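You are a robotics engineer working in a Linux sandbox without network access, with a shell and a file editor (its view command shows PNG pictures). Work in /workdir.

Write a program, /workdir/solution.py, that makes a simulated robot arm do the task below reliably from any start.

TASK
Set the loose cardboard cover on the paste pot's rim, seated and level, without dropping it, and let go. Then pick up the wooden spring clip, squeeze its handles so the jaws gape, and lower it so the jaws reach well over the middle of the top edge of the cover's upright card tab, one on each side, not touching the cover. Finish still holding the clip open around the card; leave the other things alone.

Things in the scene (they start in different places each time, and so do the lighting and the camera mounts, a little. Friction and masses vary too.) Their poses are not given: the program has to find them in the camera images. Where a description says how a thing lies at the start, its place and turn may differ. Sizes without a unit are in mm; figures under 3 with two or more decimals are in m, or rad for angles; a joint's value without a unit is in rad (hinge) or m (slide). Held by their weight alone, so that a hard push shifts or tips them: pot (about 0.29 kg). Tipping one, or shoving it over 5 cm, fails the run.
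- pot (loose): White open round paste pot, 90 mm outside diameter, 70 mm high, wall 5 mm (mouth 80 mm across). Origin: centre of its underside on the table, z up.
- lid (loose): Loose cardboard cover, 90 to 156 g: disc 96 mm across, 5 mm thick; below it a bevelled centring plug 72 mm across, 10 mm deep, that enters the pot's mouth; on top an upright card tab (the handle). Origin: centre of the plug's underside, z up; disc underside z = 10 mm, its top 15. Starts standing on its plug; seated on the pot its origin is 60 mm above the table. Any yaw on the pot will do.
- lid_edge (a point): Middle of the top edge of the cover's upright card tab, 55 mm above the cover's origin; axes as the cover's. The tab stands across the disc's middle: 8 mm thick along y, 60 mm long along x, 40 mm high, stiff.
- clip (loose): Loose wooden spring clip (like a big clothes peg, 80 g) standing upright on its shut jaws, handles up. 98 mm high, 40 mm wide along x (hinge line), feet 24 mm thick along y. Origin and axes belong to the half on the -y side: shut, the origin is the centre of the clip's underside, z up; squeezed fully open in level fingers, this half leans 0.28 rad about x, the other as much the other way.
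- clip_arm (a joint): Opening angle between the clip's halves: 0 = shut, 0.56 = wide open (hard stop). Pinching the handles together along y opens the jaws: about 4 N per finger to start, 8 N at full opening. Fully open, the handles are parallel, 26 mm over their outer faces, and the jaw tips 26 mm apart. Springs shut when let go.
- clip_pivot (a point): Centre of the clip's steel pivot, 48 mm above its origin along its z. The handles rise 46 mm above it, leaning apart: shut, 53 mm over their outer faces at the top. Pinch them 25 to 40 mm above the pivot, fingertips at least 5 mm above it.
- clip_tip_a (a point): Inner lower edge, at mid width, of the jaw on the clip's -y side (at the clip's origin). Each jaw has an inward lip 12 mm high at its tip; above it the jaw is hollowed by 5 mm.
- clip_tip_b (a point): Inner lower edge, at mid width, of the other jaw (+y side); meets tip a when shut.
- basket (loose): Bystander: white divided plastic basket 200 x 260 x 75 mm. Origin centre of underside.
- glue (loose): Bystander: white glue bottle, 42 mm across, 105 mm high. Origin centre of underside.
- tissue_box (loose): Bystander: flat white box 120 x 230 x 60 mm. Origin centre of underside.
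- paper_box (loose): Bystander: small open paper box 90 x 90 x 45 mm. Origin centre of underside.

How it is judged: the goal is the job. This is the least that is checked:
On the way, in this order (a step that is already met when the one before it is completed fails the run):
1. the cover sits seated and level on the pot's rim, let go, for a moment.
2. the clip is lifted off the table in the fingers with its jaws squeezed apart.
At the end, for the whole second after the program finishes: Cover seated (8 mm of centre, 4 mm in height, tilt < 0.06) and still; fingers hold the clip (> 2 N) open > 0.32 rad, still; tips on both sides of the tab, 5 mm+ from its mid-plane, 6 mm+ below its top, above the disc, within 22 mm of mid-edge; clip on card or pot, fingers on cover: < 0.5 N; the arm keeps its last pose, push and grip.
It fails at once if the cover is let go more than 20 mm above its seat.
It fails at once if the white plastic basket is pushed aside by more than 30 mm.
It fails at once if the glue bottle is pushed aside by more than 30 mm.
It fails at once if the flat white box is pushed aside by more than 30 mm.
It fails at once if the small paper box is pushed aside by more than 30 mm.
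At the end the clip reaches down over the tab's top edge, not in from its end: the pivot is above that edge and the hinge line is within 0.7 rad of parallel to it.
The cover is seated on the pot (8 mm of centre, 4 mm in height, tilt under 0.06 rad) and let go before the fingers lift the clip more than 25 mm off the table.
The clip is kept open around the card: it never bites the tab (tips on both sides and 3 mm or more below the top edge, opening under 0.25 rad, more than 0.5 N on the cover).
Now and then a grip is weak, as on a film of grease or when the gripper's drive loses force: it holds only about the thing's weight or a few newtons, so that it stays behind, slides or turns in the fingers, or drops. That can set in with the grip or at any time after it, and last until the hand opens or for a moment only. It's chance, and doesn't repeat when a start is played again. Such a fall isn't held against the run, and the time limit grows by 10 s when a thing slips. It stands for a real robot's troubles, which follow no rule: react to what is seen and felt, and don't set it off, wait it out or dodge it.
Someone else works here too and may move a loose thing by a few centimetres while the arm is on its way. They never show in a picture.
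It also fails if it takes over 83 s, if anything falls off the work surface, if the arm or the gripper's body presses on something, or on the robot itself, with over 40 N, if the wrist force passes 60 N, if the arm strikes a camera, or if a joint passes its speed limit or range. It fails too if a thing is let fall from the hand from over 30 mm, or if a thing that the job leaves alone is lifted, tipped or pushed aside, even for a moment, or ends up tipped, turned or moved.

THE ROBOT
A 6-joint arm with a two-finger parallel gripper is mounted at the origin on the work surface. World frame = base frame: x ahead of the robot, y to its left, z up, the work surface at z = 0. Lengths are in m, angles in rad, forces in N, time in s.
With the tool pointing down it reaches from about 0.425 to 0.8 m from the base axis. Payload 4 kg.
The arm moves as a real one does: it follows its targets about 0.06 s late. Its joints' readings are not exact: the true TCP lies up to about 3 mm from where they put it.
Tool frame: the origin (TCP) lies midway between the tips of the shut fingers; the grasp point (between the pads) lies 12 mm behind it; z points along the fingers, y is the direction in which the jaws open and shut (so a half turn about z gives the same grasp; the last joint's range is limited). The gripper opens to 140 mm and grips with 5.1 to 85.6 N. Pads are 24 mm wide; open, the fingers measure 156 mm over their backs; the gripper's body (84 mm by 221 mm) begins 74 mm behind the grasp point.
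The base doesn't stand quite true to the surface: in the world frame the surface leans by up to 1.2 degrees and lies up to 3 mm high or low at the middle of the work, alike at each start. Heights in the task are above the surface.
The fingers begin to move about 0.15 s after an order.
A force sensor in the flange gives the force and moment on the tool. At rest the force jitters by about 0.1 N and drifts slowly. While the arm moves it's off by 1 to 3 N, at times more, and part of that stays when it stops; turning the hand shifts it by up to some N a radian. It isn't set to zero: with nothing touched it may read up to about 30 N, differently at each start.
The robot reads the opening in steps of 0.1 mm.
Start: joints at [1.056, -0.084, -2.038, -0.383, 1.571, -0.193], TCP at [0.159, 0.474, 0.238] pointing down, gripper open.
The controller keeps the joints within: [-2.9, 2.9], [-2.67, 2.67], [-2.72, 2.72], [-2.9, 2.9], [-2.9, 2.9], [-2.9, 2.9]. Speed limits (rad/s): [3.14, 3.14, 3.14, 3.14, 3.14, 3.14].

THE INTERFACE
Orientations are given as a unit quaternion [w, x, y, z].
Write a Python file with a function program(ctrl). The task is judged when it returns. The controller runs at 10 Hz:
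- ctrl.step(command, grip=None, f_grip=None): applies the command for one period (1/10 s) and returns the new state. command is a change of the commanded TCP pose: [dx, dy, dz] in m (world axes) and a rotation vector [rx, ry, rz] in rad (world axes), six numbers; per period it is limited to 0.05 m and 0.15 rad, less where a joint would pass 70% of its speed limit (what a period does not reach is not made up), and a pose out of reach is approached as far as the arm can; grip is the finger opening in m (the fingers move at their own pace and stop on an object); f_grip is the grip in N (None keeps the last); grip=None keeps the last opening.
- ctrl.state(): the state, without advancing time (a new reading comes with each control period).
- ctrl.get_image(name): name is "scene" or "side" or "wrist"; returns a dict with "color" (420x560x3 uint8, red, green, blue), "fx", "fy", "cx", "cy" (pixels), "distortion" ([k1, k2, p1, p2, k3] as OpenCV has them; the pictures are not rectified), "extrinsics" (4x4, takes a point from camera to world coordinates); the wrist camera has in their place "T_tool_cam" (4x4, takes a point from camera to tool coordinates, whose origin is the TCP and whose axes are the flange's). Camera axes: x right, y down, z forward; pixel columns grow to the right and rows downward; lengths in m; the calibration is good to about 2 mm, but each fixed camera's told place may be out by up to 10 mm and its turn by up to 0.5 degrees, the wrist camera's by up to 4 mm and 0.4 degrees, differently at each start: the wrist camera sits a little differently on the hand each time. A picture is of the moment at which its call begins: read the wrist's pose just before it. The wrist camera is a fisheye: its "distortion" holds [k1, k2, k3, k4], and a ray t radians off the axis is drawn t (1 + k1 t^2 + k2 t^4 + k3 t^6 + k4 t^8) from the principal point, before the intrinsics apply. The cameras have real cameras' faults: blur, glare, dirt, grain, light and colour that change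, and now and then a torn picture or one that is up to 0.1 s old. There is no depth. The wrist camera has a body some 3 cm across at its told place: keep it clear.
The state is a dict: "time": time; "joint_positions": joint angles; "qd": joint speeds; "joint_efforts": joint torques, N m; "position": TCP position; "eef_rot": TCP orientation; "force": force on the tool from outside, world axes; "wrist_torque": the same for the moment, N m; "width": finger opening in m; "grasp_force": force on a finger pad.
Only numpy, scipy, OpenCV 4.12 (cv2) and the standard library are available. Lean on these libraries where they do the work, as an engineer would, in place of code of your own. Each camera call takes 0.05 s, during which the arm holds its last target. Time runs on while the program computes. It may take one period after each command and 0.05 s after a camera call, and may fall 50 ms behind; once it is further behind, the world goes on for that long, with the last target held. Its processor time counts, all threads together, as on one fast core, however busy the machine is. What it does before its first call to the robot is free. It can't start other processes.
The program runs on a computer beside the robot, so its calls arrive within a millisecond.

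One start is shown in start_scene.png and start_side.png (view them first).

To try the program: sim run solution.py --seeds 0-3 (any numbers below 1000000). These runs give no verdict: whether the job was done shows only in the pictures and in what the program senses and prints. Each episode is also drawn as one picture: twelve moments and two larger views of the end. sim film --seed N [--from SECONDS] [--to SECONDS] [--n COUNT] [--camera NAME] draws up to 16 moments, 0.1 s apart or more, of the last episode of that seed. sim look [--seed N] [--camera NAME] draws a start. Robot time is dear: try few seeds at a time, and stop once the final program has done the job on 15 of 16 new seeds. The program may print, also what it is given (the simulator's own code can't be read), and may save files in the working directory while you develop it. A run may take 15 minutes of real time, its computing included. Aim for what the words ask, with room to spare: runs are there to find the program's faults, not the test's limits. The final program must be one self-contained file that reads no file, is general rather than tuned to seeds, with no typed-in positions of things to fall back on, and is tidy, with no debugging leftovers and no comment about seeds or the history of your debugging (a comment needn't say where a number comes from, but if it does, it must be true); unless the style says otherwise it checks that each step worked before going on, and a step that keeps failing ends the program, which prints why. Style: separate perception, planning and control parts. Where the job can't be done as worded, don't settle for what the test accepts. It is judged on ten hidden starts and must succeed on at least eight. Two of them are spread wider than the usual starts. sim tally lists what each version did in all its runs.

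View /workdir/start_scene.png

View /workdir/start_side.png

```bash
cd /workdir; ls -la; sim --help; sim run --help; sim look --help; sim film --help; nproc; python3 -c "import cv2,scipy,numpy;print(cv2.__version__,scipy.__version__,numpy.__version__)"
```

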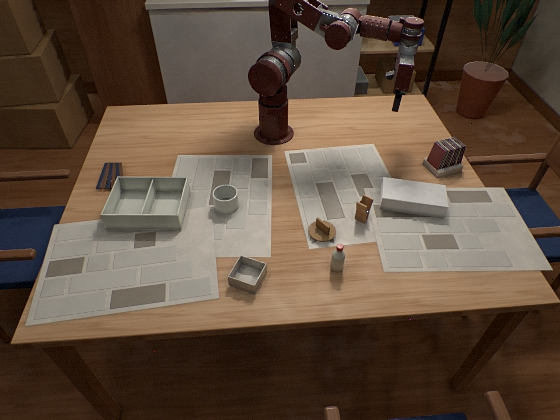

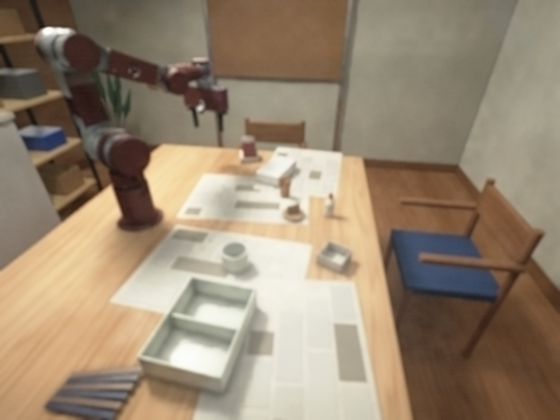

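```text
total 572
drwxr-xr-x  3 agent agent   4096 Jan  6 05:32 .
drwxr-xr-x 23 root  root    4096 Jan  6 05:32 ..
drwxr-xr-x  2 agent agent   4096 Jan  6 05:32 pics
-rw-r--r--  1 agent agent 335704 Jan  1  1970 start_scene.png
-rw-r--r--  1 agent agent 237335 Jan  1  1970 start_side.png
usage: sim [-h] {run,look,film,tally} ...

positional arguments:
  {run,look,film,tally}

options:
  -h, --help            show this help message and exit
usage: sim run [-h] [--seeds SEEDS] [--film] program

positional arguments:
  program

options:
  -h, --help     show this help message and exit
  --seeds SEEDS
  --film
usage: sim look [-h] [--seed SEED] [--camera CAMERA]

options:
  -h, --help       show this help message and exit
  --seed SEED
  --camera CAMERA
usage: sim film [-h] [--seed SEED] [--from START] [--to STOP] [--n N]
                [--camera CAMERA]

options:
  -h, --help       show this help message and exit
  --seed SEED
  --from START
  --to STOP
  --n N
  --camera CAMERA
4
4.12.0 1.16.1 2.3.5
```

```bash
cd /workdir; for s in 1 2 3 4 5 6; do sim look --seed $s; done; sim look --seed 1 --camera wrist; ls pics; sim tally
```

```text
picture: /workdir/pics/look_1.png
picture: /workdir/pics/look_2.png
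picture: /workdir/pics/look_3.png
picture: /workdir/pics/look_4.png
picture: /workdir/pics/look_5.png
picture: /workdir/pics/look_6.png
picture: /workdir/pics/look_7.png
look_1.png
look_2.png
look_3.png
look_4.png
look_5.png
look_6.png
look_7.png
no runs yet
```

```bash
cd /workdir; python3 -c "
import cv2,numpy as np
ims=[cv2.imread(f'pics/look_{i}.png') for i in range(1,8)]
print([i.shape for i in ims])
cv2.imwrite('m.png',np.vstack([np.hstack(ims[0:3]),np.hstack(ims[3:6])]))
"
```

View /workdir/m.png

View /workdir/pics/look_7.png

```text
[(420, 560, 3), (420, 560, 3), (420, 560, 3), (420, 560, 3), (420, 560, 3), (420, 560, 3), (420, 560, 3)]
```

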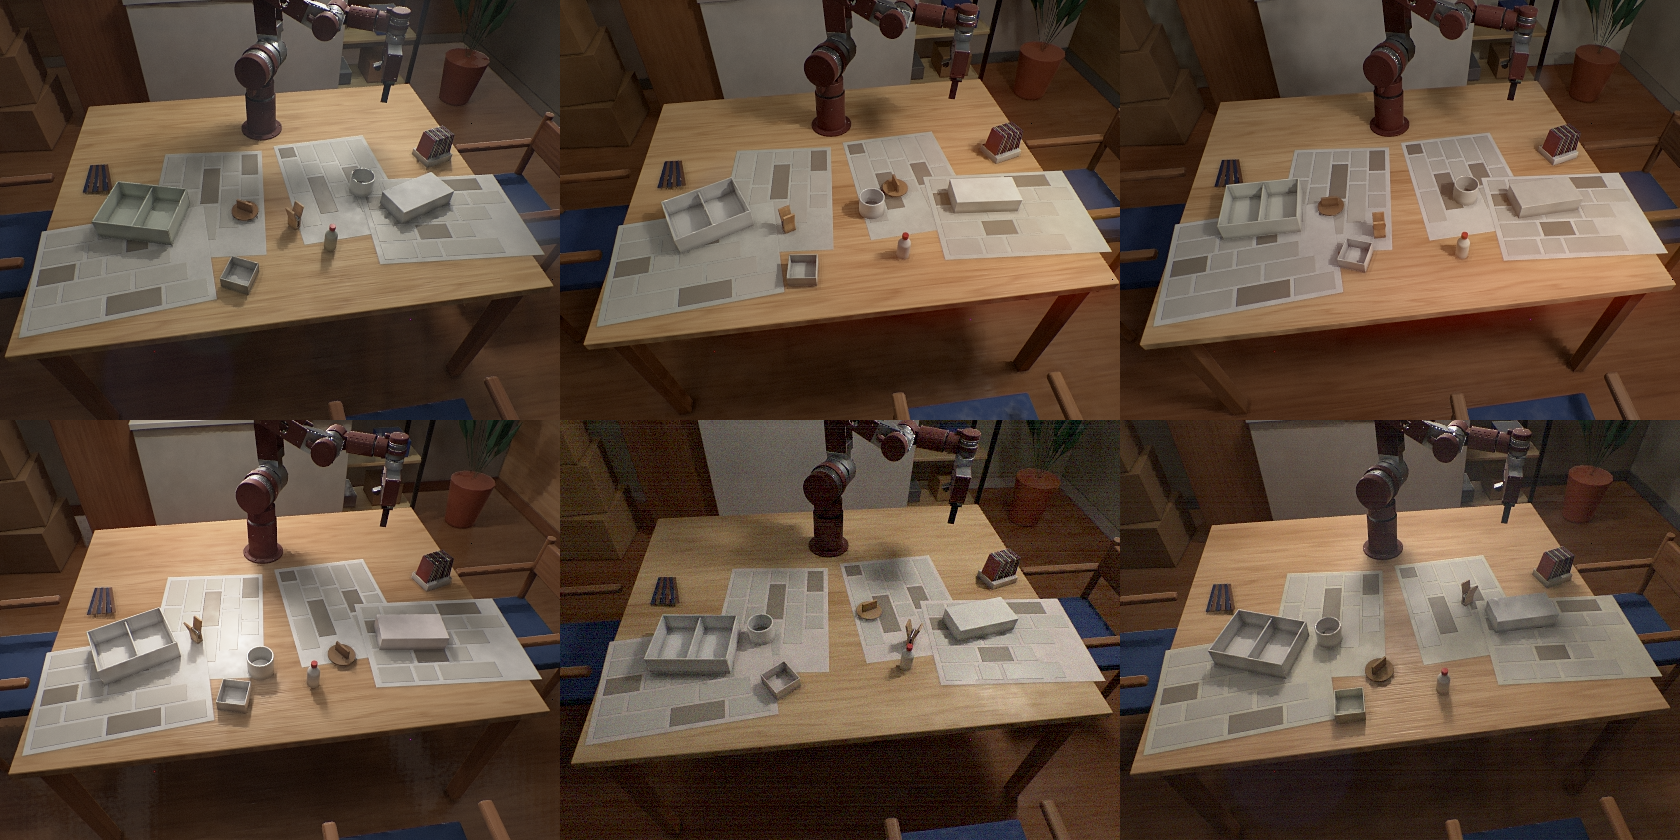

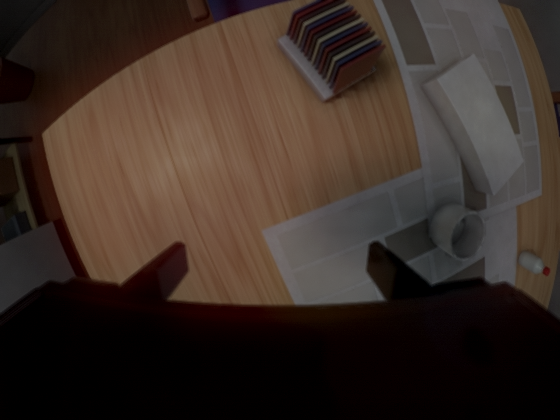

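```bash
cd /workdir; mkdir -p data; cat > probe.py <<'E'
import numpy as np, pickle, time, os
from scipy.spatial.transform import Rotation as R
def rot(s):
    w,x,y,z=s['eef_rot']; return R.from_quat([x,y,z,w])
def program(ctrl):
    np.set_printoptions(precision=4,suppress=True)
    s=ctrl.state(); print(s); print([a for a in dir(ctrl) if a[0]!='_'])
    out=[]
    def snap(n):
        s=ctrl.state(); im=ctrl.get_image(n); out.append((n,s,im)); return im
    for n in ['scene','side','wrist']:
        im=snap(n); print(n,{k:v for k,v in im.items() if k!='color'})
    for i in range(3): snap('scene')
    print(rot(s).as_matrix())
    p=np.array(s['position']); r=rot(s)
    def go(P,Rr):
        nonlocal p,r
        n=int(max(np.linalg.norm(P-p)/0.03,(Rr*r.inv()).magnitude()/0.1,1))+1
        d=(P-p)/n; w=(Rr*r.inv()).as_rotvec()/n
        for i in range(n): ctrl.step(np.r_[d,w])
        p=P;r=Rr
        for i in range(4): s=ctrl.step(np.zeros(6))
        print(s['time'],s['position']-P,s['joint_positions'],s['force'],(rot(s)*Rr.inv()).as_rotvec())
    def down(yaw): return R.from_euler('z',yaw)*R.from_euler('x',np.pi)
    y0=np.arctan2(*r.as_matrix()[1::-1,0]); print(y0)
    for P,y in [((.42,.25,.24),-.6),((.47,.1,.24),-.9),((.48,-.05,.24),-1.2),((.45,-.2,.24),-1.5),((.55,-.15,.17),-1.2),((.55,0,.17),-1.2),((.55,.15,.17),-1.2)]:
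        go(np.array(P),down(y0+y)); snap('wrist'); snap('wrist')
    snap('scene');snap('side')
    k=len(os.listdir('data'))
    pickle.dump(out,open(f'data/probe{k}_{int(time.time()*1000)%100000}.pkl','wb'))
E
sim run probe.py --seeds 1; ls data
```

```text
seed 1: ran (9.9 s)
  peaks (forces smoothed over 0.04 s; joint_speed as a share of its limit): {'wrist_N': 6.99, 'joint_speed': 0.25}
  printed:
    {'time': 0.0, 'joint_positions': array([ 1.0556, -0.0792, -2.0472, -0.3787,  1.5709, -0.1925]), 'qd': array([-0.0009, -0.0024,  0.004 , -0.0032,  0.0004,  0.0008]), 'joint_efforts': array([ -0.2362, -23.6094,  25.9157,  -6.068 ,  -0.0126,   0.0082]), 'position': array([0.156 , 0.4698, 0.2305]), 'eef_rot': array([ 0.0038,  0.8115,  0.5843, -0.0084]), 'force': array([ 0.6237, -5.1863, -2.1957]), 'wrist_torque': array([-0.0486,  0.0237, -0.0545]), 'grasp_force': 0.0, 'width': 0.140492}
    ['IKError', 'get_image', 'state', 'step']
    scene {'fx': 405.74333333333334, 'fy': 405.88916666666665, 'cx': 281.18, 'cy': 209.58166666666665, 'distortion': array([ 0.0087, -0.0566, -0.0003,  0.0001,  0.0376]), 'extrinsics': array([[ 0.1427,  0.7062, -0.6935,  1.5334],
           [ 0.9897, -0.0963,  0.1057, -0.1382],
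           [ 0.0078, -0.7014, -0.7127,  1.0343],
           [ 0.    ,  0.    ,  0.    ,  1.    ]])}
    side {'fx': 305.9816666666667, 'fy': 305.795, 'cx': 280.67833333333334, 'cy': 213.79333333333335, 'distortion': array([0., 0., 0., 0., 0.]), 'extrinsics': array([[ 0.9928,  0.0356, -0.1142,  0.7132],
           [ 0.1147, -0.5565,  0.8229, -0.9463],
           [-0.0342, -0.8301, -0.5566,  0.6935],
           [ 0.    ,  0.    ,  0.    ,  1.    ]])}
    wrist {'fx': 262.41249999999997, 'fy': 262.465, 'cx': 282.22999999999996, 'cy': 219.7445, 'distortion': array([-0.0225,  0.001 , -0.0017, -0.    ]), 'T_tool_cam': array([[-0.0004, -0.9696, -0.2445,  0.0728],
           [ 1.    , -0.0002, -0.0005,  0.001 ],
           [ 0.0004, -0.2445,  0.9696, -0.1799],
           [ 0.    ,  0.    ,  0.    ,  1.    ]])}
    [[ 0.317   0.9484 -0.0092]
     [ 0.9483 -0.3171 -0.016 ]
     [-0.0181 -0.0036 -0.9998]]
    1.2481754372912313
    1.9 [0.0011 0.0042 0.0059] [ 0.3463 -0.129  -2.0631 -0.3767  1.5728 -0.3023] [-1.0773 -5.8879 -2.3179] [ 0.0064 -0.012   0.0004]
    3.0 [0.0023 0.005  0.0082] [ 0.0184 -0.1628 -2.0877 -0.3727  1.5735 -0.331 ] [-2.9731 -5.5488 -2.3773] [ 0.003  -0.0185  0.0012]
    4.1 [0.0029 0.0051 0.0081] [-0.2929 -0.1588 -2.0846 -0.3735  1.5737 -0.3424] [-3.6114 -4.6636 -2.9298] [-0.0026 -0.0185  0.0013]
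    5.2 [0.0029 0.0051 0.0081] [-0.6033 -0.1305 -2.0608 -0.3779  1.5738 -0.3531] [-3.8948 -3.9809 -1.9004] [-0.0079 -0.0168  0.0016]
    6.2 [0.0032 0.0042 0.0095] [-0.428   0.2276 -1.9319 -0.6096  1.5757 -0.476 ] [-3.4975 -4.7664 -2.3856] [-0.0042 -0.021  -0.0001]
    7.3 [0.0026 0.004  0.0086] [-0.1668  0.1742 -2.0005 -0.6232  1.5711 -0.2145] [-3.6864 -5.0389 -2.7914] [-0.0029 -0.019  -0.0005]
    8.4 [0.0028 0.0037 0.0079] [ 0.1059  0.2378 -1.9225 -0.6074  1.5659  0.0588] [-3.1307 -4.7925 -2.3597] [-0.003  -0.0182 -0.0011]
seed 1 drawn, picture: /workdir/pics/film_1_1.png
1 run
probe0_85827.pkl
```

```bash
cd /workdir; cat > v.py <<'E'
import cv2,numpy as np,pickle,glob,sys
d=pickle.load(open(glob.glob('data/probe0*')[0],'rb'))
w=[im['color'][...,::-1] for n,s,im in d if n=='wrist'][1::2]
w=[np.clip(255*(x/255.)**.7,0,255).astype(np.uint8) for x in w]
w+= [d[-2][2]['color'][...,::-1],d[-1][2]['color'][...,::-1]]
cv2.imwrite('m.png',np.vstack([np.hstack(w[0:3]),np.hstack(w[3:6]),np.hstack(w[6:9])]))
E
python3 v.py
```

View /workdir/m.png

View /workdir/pics/film_1_1.png

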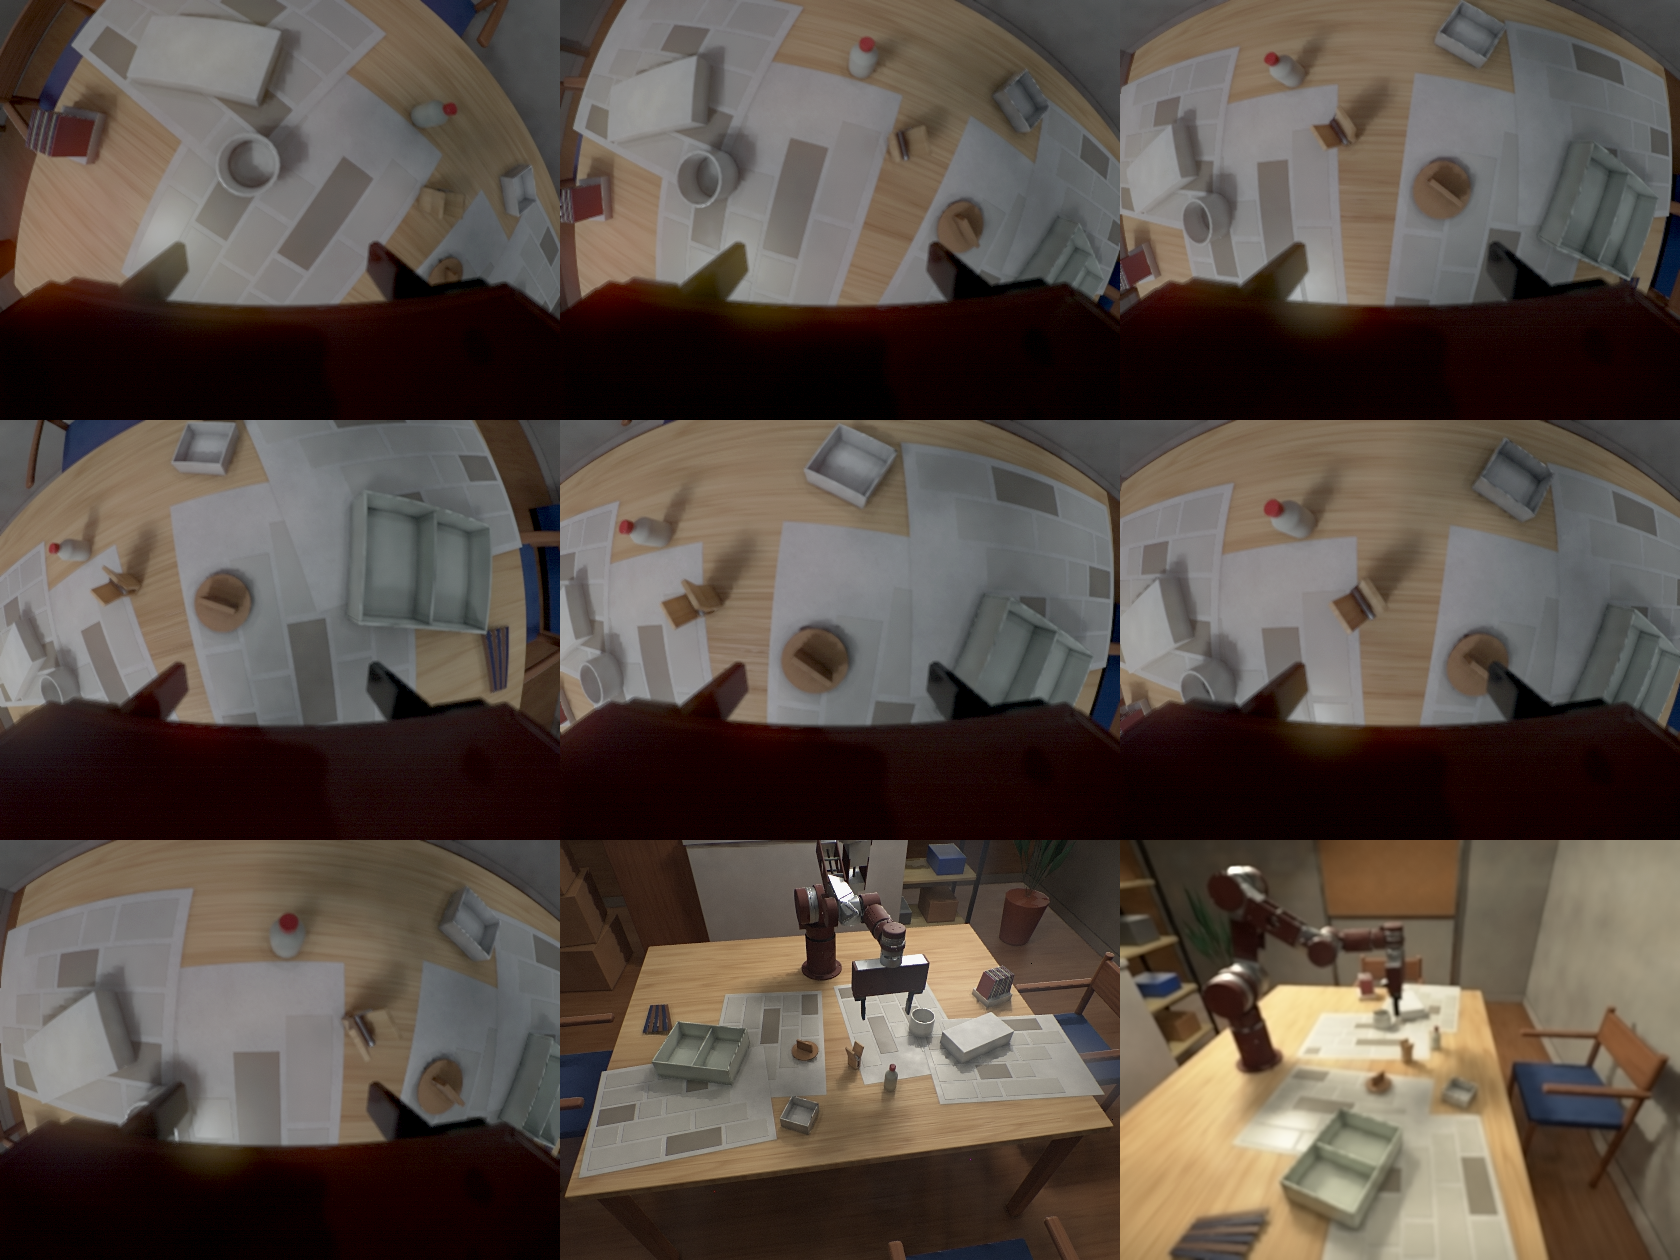

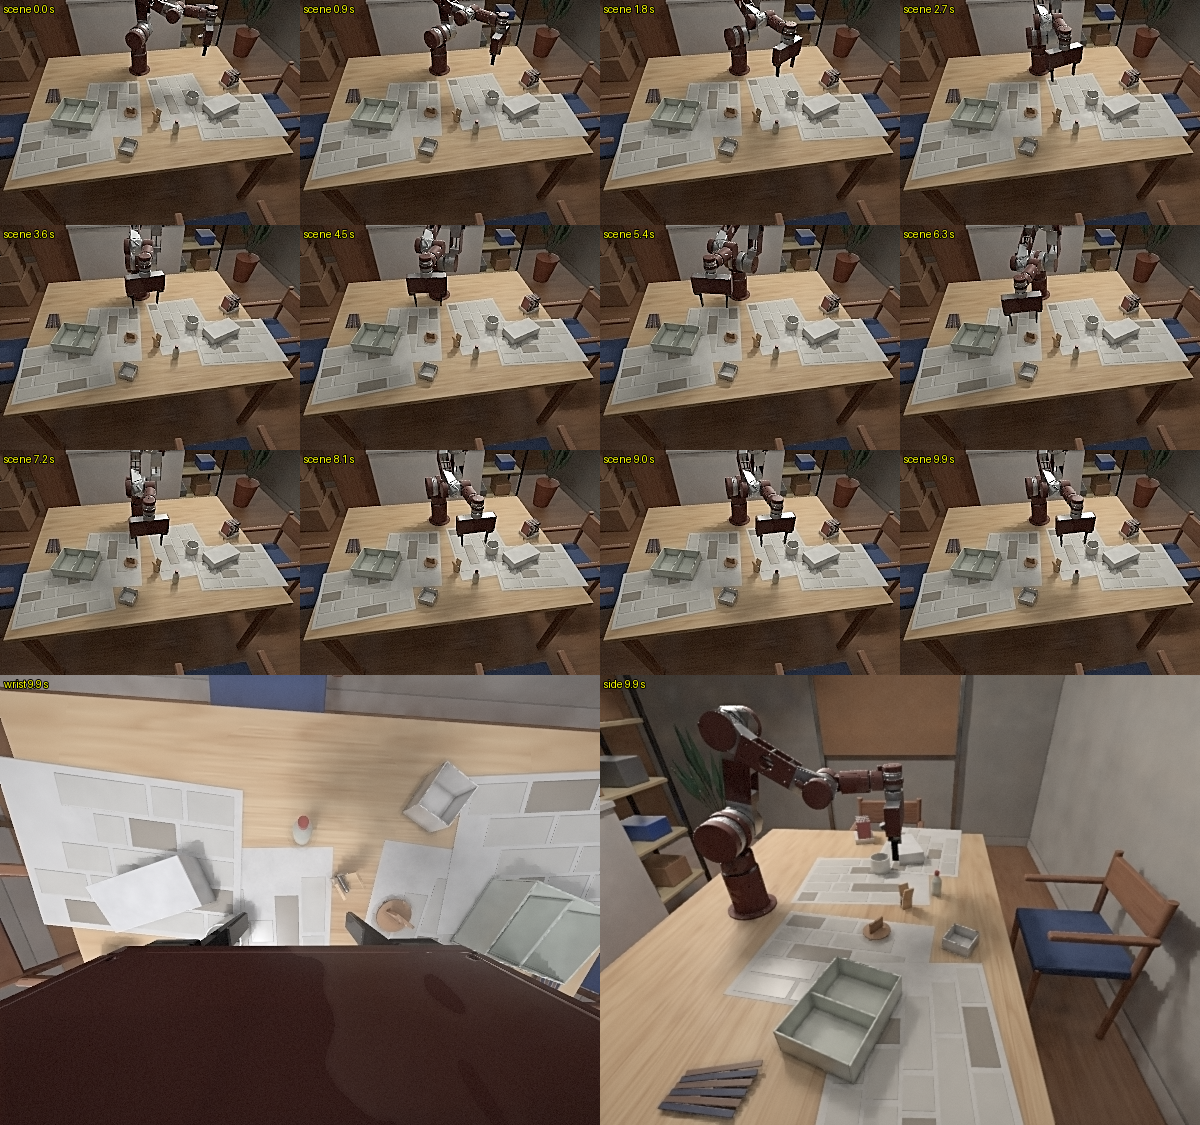

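```bash
cd /workdir; cat > v.py <<'E'
import cv2,numpy as np,pickle,glob,sys
from scipy.spatial.transform import Rotation as R
d=pickle.load(open(glob.glob('data/probe0*')[0],'rb'))
W=[(s,im) for n,s,im in d if n=='wrist'][1::2]
def ortho(s,im,c,z,half=.08,res=.0004):
    w,x,y,zz=s['eef_rot'];T=np.eye(4);T[:3,:3]=R.from_quat([x,y,zz,w]).as_matrix();T[:3,3]=s['position'];T=T@im['T_tool_cam']
    a=np.arange(-half,half,res);X,Y=np.meshgrid(c[0]+a,c[1]-a);P=np.stack([X,Y,X*0+z],-1).reshape(-1,3)
    Pc=(P-T[:3,3])@T[:3,:3];K=np.array([[im['fx'],0,im['cx']],[0,im['fy'],im['cy']],[0,0,1]])
    uv=cv2.fisheye.distortPoints((Pc[:,:2]/Pc[:,2:])[None],K,im['distortion']).reshape(len(a),len(a),2).astype('f')
    o=cv2.remap(im['color'][...,::-1],uv,None,cv2.INTER_CUBIC);o=np.clip(o*1.6,0,255).astype('u1')
    cv2.drawMarker(o,(len(a)//2,)*2,(0,255,0));return o
rows=[[ortho(*W[i],c,z) for i in ii] for c,z,ii in [((.53,-.1),.015,[2,3,4,5]),((.62,.04),.098,[2,3,4,5]),((.48,.28),.07,[0,1,2,3])]]
cv2.imwrite('m.png',np.vstack([np.hstack(r) for r in rows]))
E
python3 v.py
```

View /workdir/m.png

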